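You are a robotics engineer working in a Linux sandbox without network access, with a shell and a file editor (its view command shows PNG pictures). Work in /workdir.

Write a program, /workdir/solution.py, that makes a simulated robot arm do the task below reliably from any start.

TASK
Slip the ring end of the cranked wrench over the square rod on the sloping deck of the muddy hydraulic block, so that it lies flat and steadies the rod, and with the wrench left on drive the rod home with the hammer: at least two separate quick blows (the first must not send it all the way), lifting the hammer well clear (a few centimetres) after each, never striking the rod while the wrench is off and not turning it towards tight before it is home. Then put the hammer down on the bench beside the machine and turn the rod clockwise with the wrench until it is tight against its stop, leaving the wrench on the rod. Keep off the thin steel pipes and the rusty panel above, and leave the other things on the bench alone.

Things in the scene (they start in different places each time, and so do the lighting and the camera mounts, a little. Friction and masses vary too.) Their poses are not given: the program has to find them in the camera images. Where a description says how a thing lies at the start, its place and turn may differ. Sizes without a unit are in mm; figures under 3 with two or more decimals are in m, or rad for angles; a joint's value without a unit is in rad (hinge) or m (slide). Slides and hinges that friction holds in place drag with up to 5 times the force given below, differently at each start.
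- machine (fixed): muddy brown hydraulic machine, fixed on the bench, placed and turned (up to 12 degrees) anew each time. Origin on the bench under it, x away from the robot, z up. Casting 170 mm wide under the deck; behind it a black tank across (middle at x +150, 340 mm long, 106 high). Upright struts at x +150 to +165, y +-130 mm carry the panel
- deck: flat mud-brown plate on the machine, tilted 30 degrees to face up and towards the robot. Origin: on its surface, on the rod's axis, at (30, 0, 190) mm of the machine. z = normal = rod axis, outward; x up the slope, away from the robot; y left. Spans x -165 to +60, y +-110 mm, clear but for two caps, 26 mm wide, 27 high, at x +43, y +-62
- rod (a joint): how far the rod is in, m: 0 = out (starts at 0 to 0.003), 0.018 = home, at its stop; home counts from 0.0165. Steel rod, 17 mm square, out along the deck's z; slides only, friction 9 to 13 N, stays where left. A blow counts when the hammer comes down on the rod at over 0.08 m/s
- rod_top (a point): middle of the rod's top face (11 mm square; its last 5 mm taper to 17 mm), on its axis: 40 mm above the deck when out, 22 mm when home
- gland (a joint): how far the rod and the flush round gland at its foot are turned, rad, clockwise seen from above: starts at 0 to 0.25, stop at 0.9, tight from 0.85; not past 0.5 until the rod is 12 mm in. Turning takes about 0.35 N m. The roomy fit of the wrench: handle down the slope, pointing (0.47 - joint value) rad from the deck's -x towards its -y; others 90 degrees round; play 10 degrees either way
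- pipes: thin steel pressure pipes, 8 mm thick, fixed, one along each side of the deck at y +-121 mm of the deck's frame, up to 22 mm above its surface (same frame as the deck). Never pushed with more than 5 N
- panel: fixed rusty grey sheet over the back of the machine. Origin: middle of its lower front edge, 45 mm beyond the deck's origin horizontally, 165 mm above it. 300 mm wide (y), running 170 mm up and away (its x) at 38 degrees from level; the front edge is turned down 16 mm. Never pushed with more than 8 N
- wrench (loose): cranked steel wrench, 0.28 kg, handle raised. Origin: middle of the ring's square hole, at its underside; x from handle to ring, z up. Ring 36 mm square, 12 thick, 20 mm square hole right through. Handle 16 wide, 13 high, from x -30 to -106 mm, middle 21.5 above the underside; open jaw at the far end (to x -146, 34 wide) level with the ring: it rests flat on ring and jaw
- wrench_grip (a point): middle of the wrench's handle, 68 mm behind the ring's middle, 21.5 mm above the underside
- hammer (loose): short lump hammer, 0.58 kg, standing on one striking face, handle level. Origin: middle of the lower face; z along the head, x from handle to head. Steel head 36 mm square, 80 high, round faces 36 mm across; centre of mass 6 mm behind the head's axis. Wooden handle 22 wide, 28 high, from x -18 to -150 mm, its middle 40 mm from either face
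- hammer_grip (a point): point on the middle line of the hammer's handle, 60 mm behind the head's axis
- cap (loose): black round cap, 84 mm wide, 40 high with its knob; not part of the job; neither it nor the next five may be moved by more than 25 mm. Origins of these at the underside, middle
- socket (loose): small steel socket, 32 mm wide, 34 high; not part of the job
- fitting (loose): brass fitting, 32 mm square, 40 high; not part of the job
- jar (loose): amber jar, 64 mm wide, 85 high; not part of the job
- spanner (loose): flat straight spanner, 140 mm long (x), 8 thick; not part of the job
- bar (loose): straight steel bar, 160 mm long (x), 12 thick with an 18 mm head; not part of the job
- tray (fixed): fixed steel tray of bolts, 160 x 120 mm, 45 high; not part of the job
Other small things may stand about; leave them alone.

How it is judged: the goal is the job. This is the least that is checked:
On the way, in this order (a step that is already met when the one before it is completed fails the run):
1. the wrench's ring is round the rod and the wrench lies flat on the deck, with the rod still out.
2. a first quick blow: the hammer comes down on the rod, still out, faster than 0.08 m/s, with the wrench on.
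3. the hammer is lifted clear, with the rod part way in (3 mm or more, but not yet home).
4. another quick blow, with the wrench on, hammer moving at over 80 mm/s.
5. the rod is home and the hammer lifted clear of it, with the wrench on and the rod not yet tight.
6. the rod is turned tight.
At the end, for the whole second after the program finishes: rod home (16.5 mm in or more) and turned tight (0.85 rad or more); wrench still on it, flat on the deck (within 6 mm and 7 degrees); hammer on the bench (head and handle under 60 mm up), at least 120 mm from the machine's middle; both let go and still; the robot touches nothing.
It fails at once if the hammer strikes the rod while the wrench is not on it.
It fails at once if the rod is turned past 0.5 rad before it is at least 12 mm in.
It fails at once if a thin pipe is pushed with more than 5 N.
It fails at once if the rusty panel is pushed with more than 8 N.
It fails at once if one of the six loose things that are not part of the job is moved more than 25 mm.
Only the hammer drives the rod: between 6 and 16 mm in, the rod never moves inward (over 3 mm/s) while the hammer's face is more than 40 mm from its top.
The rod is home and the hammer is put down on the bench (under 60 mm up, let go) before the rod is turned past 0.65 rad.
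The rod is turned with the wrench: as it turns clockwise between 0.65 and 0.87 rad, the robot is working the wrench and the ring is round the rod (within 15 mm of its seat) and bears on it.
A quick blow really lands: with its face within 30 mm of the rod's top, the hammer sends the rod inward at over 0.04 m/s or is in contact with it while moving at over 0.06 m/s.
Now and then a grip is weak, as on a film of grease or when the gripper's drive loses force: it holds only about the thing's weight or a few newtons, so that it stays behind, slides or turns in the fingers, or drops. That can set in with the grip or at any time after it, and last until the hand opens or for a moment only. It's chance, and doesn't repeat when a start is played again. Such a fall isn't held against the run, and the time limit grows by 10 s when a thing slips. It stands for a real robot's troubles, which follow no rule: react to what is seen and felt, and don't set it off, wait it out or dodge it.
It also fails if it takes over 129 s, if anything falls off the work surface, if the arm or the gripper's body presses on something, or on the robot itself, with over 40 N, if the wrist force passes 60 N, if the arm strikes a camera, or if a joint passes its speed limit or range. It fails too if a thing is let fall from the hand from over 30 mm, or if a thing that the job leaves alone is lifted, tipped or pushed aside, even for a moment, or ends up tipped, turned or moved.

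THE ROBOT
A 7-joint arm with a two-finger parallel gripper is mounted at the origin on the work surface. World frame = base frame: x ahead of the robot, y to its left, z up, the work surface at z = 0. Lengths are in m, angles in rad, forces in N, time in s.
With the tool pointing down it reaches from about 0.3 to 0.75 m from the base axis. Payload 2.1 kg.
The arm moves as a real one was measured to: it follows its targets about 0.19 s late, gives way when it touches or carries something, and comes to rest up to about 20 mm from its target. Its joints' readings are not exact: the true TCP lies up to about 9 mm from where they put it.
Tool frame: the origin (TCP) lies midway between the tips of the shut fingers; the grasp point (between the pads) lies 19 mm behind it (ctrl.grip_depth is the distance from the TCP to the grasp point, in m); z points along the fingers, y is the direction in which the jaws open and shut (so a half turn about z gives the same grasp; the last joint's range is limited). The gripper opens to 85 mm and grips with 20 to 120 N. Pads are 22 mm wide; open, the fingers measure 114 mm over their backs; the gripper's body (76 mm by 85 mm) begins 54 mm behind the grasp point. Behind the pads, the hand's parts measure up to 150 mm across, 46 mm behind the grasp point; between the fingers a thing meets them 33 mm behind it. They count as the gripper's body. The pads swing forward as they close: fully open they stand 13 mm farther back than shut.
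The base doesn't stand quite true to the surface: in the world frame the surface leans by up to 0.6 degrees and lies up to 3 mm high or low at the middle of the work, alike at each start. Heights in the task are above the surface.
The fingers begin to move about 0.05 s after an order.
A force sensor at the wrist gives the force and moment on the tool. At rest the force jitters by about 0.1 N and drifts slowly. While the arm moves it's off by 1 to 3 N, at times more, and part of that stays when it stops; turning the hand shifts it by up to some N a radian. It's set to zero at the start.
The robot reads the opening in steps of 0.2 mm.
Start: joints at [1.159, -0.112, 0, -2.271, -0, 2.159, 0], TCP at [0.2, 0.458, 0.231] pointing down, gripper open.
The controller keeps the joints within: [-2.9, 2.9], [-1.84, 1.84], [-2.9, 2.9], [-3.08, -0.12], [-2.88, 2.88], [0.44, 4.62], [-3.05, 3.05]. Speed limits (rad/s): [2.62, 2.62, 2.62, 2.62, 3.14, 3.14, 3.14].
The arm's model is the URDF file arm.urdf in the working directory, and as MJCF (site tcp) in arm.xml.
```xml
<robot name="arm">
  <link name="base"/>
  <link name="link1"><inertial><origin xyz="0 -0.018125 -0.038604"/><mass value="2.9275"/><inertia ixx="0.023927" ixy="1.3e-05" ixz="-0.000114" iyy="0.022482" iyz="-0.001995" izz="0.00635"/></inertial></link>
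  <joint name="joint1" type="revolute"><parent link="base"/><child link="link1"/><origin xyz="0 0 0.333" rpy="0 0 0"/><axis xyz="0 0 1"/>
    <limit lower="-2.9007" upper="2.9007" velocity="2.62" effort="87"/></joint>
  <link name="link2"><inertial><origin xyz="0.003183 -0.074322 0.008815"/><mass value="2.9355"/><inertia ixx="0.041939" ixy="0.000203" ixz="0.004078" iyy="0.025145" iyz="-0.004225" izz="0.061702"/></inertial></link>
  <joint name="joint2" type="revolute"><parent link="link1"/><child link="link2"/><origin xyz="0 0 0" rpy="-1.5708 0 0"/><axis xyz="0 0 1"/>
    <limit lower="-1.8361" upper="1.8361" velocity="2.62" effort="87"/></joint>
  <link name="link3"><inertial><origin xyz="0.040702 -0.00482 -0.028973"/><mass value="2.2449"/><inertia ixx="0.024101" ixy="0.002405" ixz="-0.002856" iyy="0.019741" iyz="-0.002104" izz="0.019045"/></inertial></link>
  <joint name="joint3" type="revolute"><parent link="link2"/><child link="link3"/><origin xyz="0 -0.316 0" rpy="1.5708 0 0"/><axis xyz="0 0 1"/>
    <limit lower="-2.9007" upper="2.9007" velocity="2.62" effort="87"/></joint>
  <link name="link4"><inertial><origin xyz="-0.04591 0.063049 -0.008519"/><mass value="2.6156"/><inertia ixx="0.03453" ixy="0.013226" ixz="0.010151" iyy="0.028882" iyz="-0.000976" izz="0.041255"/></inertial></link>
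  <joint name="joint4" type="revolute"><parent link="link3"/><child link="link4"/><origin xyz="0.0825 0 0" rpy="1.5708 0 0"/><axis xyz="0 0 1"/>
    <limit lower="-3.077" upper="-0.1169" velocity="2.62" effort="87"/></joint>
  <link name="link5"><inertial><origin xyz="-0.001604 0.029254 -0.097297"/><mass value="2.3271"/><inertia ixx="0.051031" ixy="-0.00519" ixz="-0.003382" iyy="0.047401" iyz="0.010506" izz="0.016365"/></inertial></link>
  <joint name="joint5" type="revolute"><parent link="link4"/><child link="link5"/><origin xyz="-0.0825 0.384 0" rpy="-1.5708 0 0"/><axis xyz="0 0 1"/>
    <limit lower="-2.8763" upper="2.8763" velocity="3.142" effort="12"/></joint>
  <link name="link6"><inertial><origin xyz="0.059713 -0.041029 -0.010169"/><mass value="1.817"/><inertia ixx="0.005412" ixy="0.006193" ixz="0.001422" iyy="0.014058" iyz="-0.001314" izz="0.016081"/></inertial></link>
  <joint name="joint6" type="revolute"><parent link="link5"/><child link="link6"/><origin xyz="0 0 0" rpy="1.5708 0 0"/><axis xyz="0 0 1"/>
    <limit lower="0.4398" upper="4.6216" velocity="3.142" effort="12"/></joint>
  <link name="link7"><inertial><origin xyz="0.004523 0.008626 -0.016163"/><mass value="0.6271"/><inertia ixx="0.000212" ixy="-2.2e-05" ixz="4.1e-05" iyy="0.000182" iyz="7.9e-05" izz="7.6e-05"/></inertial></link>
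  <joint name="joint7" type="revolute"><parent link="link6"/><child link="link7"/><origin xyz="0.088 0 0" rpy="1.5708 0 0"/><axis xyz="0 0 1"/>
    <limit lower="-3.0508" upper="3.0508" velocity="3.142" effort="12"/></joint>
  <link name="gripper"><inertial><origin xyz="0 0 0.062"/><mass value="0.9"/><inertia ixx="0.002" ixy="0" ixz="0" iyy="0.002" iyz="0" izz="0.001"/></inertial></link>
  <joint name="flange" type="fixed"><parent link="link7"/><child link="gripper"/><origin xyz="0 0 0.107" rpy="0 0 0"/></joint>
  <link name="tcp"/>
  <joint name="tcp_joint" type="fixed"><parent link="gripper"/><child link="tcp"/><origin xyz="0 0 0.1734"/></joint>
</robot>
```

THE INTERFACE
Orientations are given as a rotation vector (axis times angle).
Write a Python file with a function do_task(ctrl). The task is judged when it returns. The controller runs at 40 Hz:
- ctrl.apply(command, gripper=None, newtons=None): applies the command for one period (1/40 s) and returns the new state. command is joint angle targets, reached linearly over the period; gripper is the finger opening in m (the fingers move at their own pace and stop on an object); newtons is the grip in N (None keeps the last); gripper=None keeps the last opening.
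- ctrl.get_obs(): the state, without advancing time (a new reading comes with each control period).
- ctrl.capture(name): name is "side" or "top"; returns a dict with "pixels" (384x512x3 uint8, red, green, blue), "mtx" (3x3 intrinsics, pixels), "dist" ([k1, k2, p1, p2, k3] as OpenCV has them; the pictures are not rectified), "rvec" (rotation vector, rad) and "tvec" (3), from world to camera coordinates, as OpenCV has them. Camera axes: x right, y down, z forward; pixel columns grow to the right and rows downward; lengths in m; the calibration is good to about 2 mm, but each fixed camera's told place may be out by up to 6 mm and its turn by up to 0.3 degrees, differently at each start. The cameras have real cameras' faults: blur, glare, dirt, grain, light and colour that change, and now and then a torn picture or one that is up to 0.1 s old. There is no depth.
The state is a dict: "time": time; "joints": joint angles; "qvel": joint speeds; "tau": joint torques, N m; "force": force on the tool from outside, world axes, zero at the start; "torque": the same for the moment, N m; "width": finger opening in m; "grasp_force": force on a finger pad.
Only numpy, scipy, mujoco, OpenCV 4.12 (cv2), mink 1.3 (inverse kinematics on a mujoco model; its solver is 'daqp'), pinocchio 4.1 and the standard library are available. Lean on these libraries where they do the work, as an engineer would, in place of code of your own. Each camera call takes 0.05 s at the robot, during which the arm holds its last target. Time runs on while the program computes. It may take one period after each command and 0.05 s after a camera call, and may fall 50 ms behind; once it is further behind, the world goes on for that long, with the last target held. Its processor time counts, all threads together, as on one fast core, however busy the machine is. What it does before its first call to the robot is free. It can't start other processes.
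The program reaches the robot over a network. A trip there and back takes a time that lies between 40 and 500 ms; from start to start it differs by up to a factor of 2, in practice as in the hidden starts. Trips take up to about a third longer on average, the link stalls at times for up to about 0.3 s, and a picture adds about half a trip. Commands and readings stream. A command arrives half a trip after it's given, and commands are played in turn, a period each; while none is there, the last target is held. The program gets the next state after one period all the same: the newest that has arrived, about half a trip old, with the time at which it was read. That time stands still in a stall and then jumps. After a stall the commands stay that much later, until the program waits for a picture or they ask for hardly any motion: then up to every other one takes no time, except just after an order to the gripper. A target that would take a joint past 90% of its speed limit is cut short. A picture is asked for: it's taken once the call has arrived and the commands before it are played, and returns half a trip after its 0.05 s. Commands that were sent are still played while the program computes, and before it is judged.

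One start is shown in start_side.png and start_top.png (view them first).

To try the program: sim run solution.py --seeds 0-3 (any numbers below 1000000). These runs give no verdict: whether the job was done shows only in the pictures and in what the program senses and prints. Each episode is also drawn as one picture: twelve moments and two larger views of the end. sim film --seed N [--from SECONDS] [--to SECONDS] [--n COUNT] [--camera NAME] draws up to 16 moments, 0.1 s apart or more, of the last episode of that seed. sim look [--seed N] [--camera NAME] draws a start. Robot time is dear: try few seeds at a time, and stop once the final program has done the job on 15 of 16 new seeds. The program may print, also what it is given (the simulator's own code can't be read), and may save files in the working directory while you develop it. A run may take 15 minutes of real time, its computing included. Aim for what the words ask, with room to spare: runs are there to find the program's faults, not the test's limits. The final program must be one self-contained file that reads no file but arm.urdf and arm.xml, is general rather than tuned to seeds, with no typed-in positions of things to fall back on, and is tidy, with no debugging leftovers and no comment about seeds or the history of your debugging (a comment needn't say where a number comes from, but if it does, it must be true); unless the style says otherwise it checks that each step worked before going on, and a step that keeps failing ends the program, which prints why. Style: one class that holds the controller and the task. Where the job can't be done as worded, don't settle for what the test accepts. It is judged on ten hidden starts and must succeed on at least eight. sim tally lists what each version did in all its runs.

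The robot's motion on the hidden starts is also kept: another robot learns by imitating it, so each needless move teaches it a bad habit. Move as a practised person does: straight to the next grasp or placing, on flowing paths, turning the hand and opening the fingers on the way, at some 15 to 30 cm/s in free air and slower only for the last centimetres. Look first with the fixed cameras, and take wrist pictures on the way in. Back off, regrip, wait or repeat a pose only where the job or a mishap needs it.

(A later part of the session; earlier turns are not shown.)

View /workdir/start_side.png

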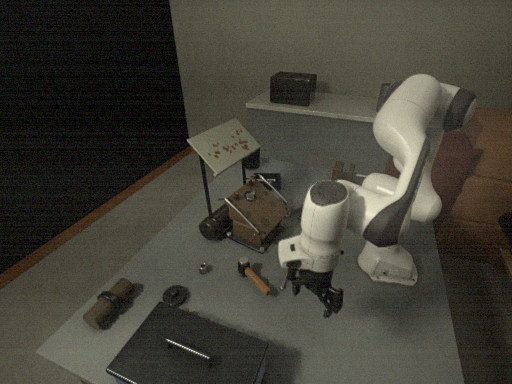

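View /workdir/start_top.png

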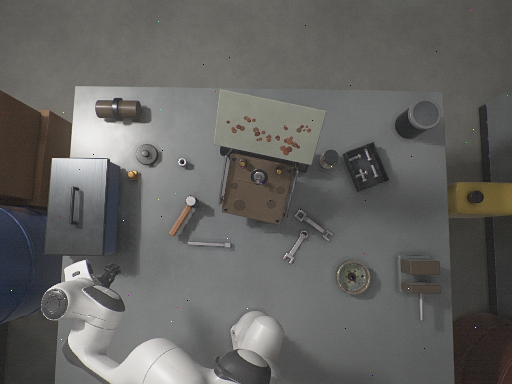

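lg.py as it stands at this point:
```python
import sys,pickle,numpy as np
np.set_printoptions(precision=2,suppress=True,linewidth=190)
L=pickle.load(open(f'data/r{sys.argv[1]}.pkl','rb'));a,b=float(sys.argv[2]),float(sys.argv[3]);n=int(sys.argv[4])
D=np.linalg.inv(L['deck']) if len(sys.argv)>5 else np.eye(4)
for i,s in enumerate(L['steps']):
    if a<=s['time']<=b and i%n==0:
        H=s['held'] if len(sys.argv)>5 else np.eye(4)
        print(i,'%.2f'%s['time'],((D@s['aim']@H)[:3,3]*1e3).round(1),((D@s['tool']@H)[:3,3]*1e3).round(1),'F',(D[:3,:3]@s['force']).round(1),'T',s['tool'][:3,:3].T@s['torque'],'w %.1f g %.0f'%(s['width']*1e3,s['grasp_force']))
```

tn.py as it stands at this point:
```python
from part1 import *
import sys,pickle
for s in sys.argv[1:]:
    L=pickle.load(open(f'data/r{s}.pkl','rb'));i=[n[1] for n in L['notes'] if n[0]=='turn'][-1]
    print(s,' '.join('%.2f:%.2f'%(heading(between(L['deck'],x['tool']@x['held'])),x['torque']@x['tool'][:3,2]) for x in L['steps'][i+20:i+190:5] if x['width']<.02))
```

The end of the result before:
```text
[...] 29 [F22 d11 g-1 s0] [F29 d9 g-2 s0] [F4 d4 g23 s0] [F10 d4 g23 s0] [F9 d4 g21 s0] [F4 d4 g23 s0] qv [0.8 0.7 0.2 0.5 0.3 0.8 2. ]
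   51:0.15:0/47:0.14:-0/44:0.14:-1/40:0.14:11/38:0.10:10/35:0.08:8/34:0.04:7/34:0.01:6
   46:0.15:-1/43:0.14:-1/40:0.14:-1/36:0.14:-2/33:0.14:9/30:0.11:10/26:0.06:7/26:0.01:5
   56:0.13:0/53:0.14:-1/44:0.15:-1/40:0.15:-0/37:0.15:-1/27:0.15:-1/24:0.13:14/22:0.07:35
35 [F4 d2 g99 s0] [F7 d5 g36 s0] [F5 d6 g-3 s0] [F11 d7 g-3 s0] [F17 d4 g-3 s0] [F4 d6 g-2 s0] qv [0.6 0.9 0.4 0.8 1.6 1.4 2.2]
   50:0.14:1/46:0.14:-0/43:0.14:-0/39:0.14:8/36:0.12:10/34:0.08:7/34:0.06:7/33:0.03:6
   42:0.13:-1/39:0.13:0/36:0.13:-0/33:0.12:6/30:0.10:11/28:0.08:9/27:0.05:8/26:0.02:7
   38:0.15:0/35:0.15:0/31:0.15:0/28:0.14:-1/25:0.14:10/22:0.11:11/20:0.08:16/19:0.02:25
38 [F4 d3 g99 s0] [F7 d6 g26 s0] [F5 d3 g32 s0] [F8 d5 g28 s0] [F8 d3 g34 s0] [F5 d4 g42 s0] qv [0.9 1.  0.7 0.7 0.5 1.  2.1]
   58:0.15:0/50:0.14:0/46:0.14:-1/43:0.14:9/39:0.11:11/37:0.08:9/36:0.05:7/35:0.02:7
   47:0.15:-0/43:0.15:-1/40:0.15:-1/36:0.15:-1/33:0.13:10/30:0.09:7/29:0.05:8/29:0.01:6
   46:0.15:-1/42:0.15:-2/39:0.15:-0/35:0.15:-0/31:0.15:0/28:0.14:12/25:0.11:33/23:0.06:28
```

```bash
cd /workdir; mkdir -p data/C; cp data/r{1,2,7,10,16,29,35,38}.pkl data/C; python lg.py 29 6 9.5 8 | cut -c1-90; cat > t9.py <<'E'
exec(open('part1.py').read()+open('part2.py').read())
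import pickle,sys
rows=[]
for s in sys.argv[1:]:
    L=pickle.load(open(f'data/r{s}.pkl','rb'));row=[]
    _,i,n=[x for x in L['notes'] if x[0]=='tight'][0]
    for name,sh in [(k,[x[2] for x in L['shots'] if x[1]==i and x[0]==k][0]) for k in ('top','side')]+[('top',L['shots'][0][2])]:
        v=make_view([sh],L['shifts'][name]);X,Y=np.meshgrid(np.arange(-.24,.06,.0005),np.arange(.2,-.25,-.0005))
        uv=project(v,carry(L['deck'],np.dstack([X,Y,0*X+.012]))).astype(np.float32).reshape(*X.shape,2);im=cv2.remap(v.rgb,uv,None,cv2.INTER_CUBIC)[...,::-1];im=(im*110/im.mean()).clip(0,255).astype(np.uint8).copy()
        for a in (.6,.75,.9): cv2.circle(im,(int(480-300*np.cos(a)),int(400-300*np.sin(a))),3,(0,0,255),-1)
        row.append(im)
    rows.append(np.hstack(row))
cv2.imwrite('a.png',np.vstack(rows))
for s,k in ((29,0),(35,2),(35,3),(2,3),(1,4),(10,4)):
    L=pickle.load(open(f'data/r{s}.pkl','rb'));_,i,n=[x for x in L['notes'] if x[0]=='route'][k];P=np.vstack(machine_parts(L['deck'],10));K=cKDTree(P)
    g=n['gap'].copy();g[:10*(k==2)]=1;st=L['steps'][i+g.argmin()];B=HAND if k in(0,2) else np.vstack([HAND,np.pad(carry(st['held'],HAMMER_TOOL.bulk),((0,0),(0,1)))])
    d,j=K.query(carry(st['aim'],B[:,:3]));b=(d-B[:,3]).argmin();print(s,k,st['aim'][:3,3].round(3),B[b].round(3),carry(np.linalg.inv(L['deck']),P[j[b]]).round(3),g.min())
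E
python t9.py 35 29
```

View /workdir/a.png

```text
160 6.12 [ 561.3 -200.3   91.6] [ 556.1 -238.5  193.8] F [-2.3 -0.3 -0.2] T [ 0.1   0.15 -
168 6.30 [ 565.1 -193.    45.5] [ 559.4 -230.8  168.5] F [-1.6 -0.4  0.3] T [ 0.12  0.05 -
176 6.49 [ 568.6 -192.6   15.6] [ 559.8 -209.4  116.7] F [-2.3 -0.5 -0.1] T [ 0.04  0.07 -
184 6.72 [ 569.5 -192.5    8.1] [ 561.7 -199.4   60.4] F [-0.6 -0.4  0.5] T [ 0.62  0.24 -
192 6.92 [ 569.5 -192.5    8.1] [ 565.  -199.6   27.1] F [ -1.1 -20.6   7.4] T [ 4.1   0.8
200 7.10 [ 569.5 -192.5    8.1] [ 569.7 -199.8   12.4] F [-1.1 -2.9  0.2] T [ 0.51  0.08 -
208 7.33 [ 569.5 -192.5    8.1] [ 570.9 -198.7    9.1] F [-1.7 -2.   1.3] T [ 0.71  0.15 -
216 7.53 [ 569.4 -192.5    8.4] [ 572.2 -197.     9.5] F [-1.2 -1.6  1.6] T [ 0.3   0.05 -
224 7.73 [ 566.8 -192.8   32.7] [ 572.2 -197.     9.5] F [-1.2 -1.6  1.7] T [ 0.29  0.04 -
232 7.93 [ 561.8 -197.2   85.2] [ 572.2 -197.1    9.5] F [-1.7 -1.3  0.9] T [ 0.26  0.17 -
240 8.13 [ 559.7 -218.6  148.2] [ 571.1 -196.2   20.4] F [-0.5 -1.8 -5.6] T [ 0.07  0.19 -
248 8.32 [ 558.9 -238.1  196.2] [ 567.6 -202.6   70.3] F [-2.5 -2.2 -4.6] T [ 0.11  0.16 -
256 8.51 [ 558.4 -234.4  207.5] [ 562.4 -215.2  124.2] F [-2.5 -0.2 -3.7] T [ 0.01  0.18 -
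264 8.70 [ 557.6 -219.2  220.2] [ 562.1 -237.3  187.9] F [-0.5 -2.2 -1.6] T [ 0.19  0.14 -
272 8.88 [ 556.5 -196.   236.7] [ 560.9 -239.8  202.9] F [-1.5 -1.7 -3.3] T [ 0.12  0.24 -
280 9.13 [ 555.  -166.1  251.6] [ 560.5 -226.9  211.2] F [-2.3 -0.6 -3.8] T [ 0.05  0.22 -
288 9.32 [ 553.3 -132.1  258.9] [ 558.2 -205.7  228.2] F [-1.2 -0.  -3.6] T [-0.13  0.21  
296 9.48 [551.5 -97.  255.5] [ 556.3 -195.5  236.1] F [-2.1 -2.4 -3.2] T [-0.1   0.28  0.0
29 0 [ 0.562 -0.199  0.085] [ 0.     0.055 -0.068  0.02 ] [-0.11  -0.125  0.022] -0.0006367157588220915
35 2 [ 0.515 -0.199  0.073] [ 0.    -0.055 -0.068  0.02 ] [-0.13  -0.125  0.022] -0.0027648764874262516
35 3 [ 0.515 -0.2    0.073] [ 0.    -0.055 -0.068  0.02 ] [-0.13  -0.125  0.022] -0.002744808114464547
2 3 [0.515 0.289 0.089] [ 0.089 -0.018 -0.006  0.   ] [-0.168  0.113 -0.   ] 0.00222976514947135
1 4 [0.544 0.216 0.267] [ 0.082 -0.022 -0.05   0.   ] [0.113 0.11  0.107] 0.0048633129742374276
10 4 [0.473 0.281 0.192] [-0.11  -0.011 -0.006  0.   ] [-0.02   0.125  0.022] 0.004270873754991898
```

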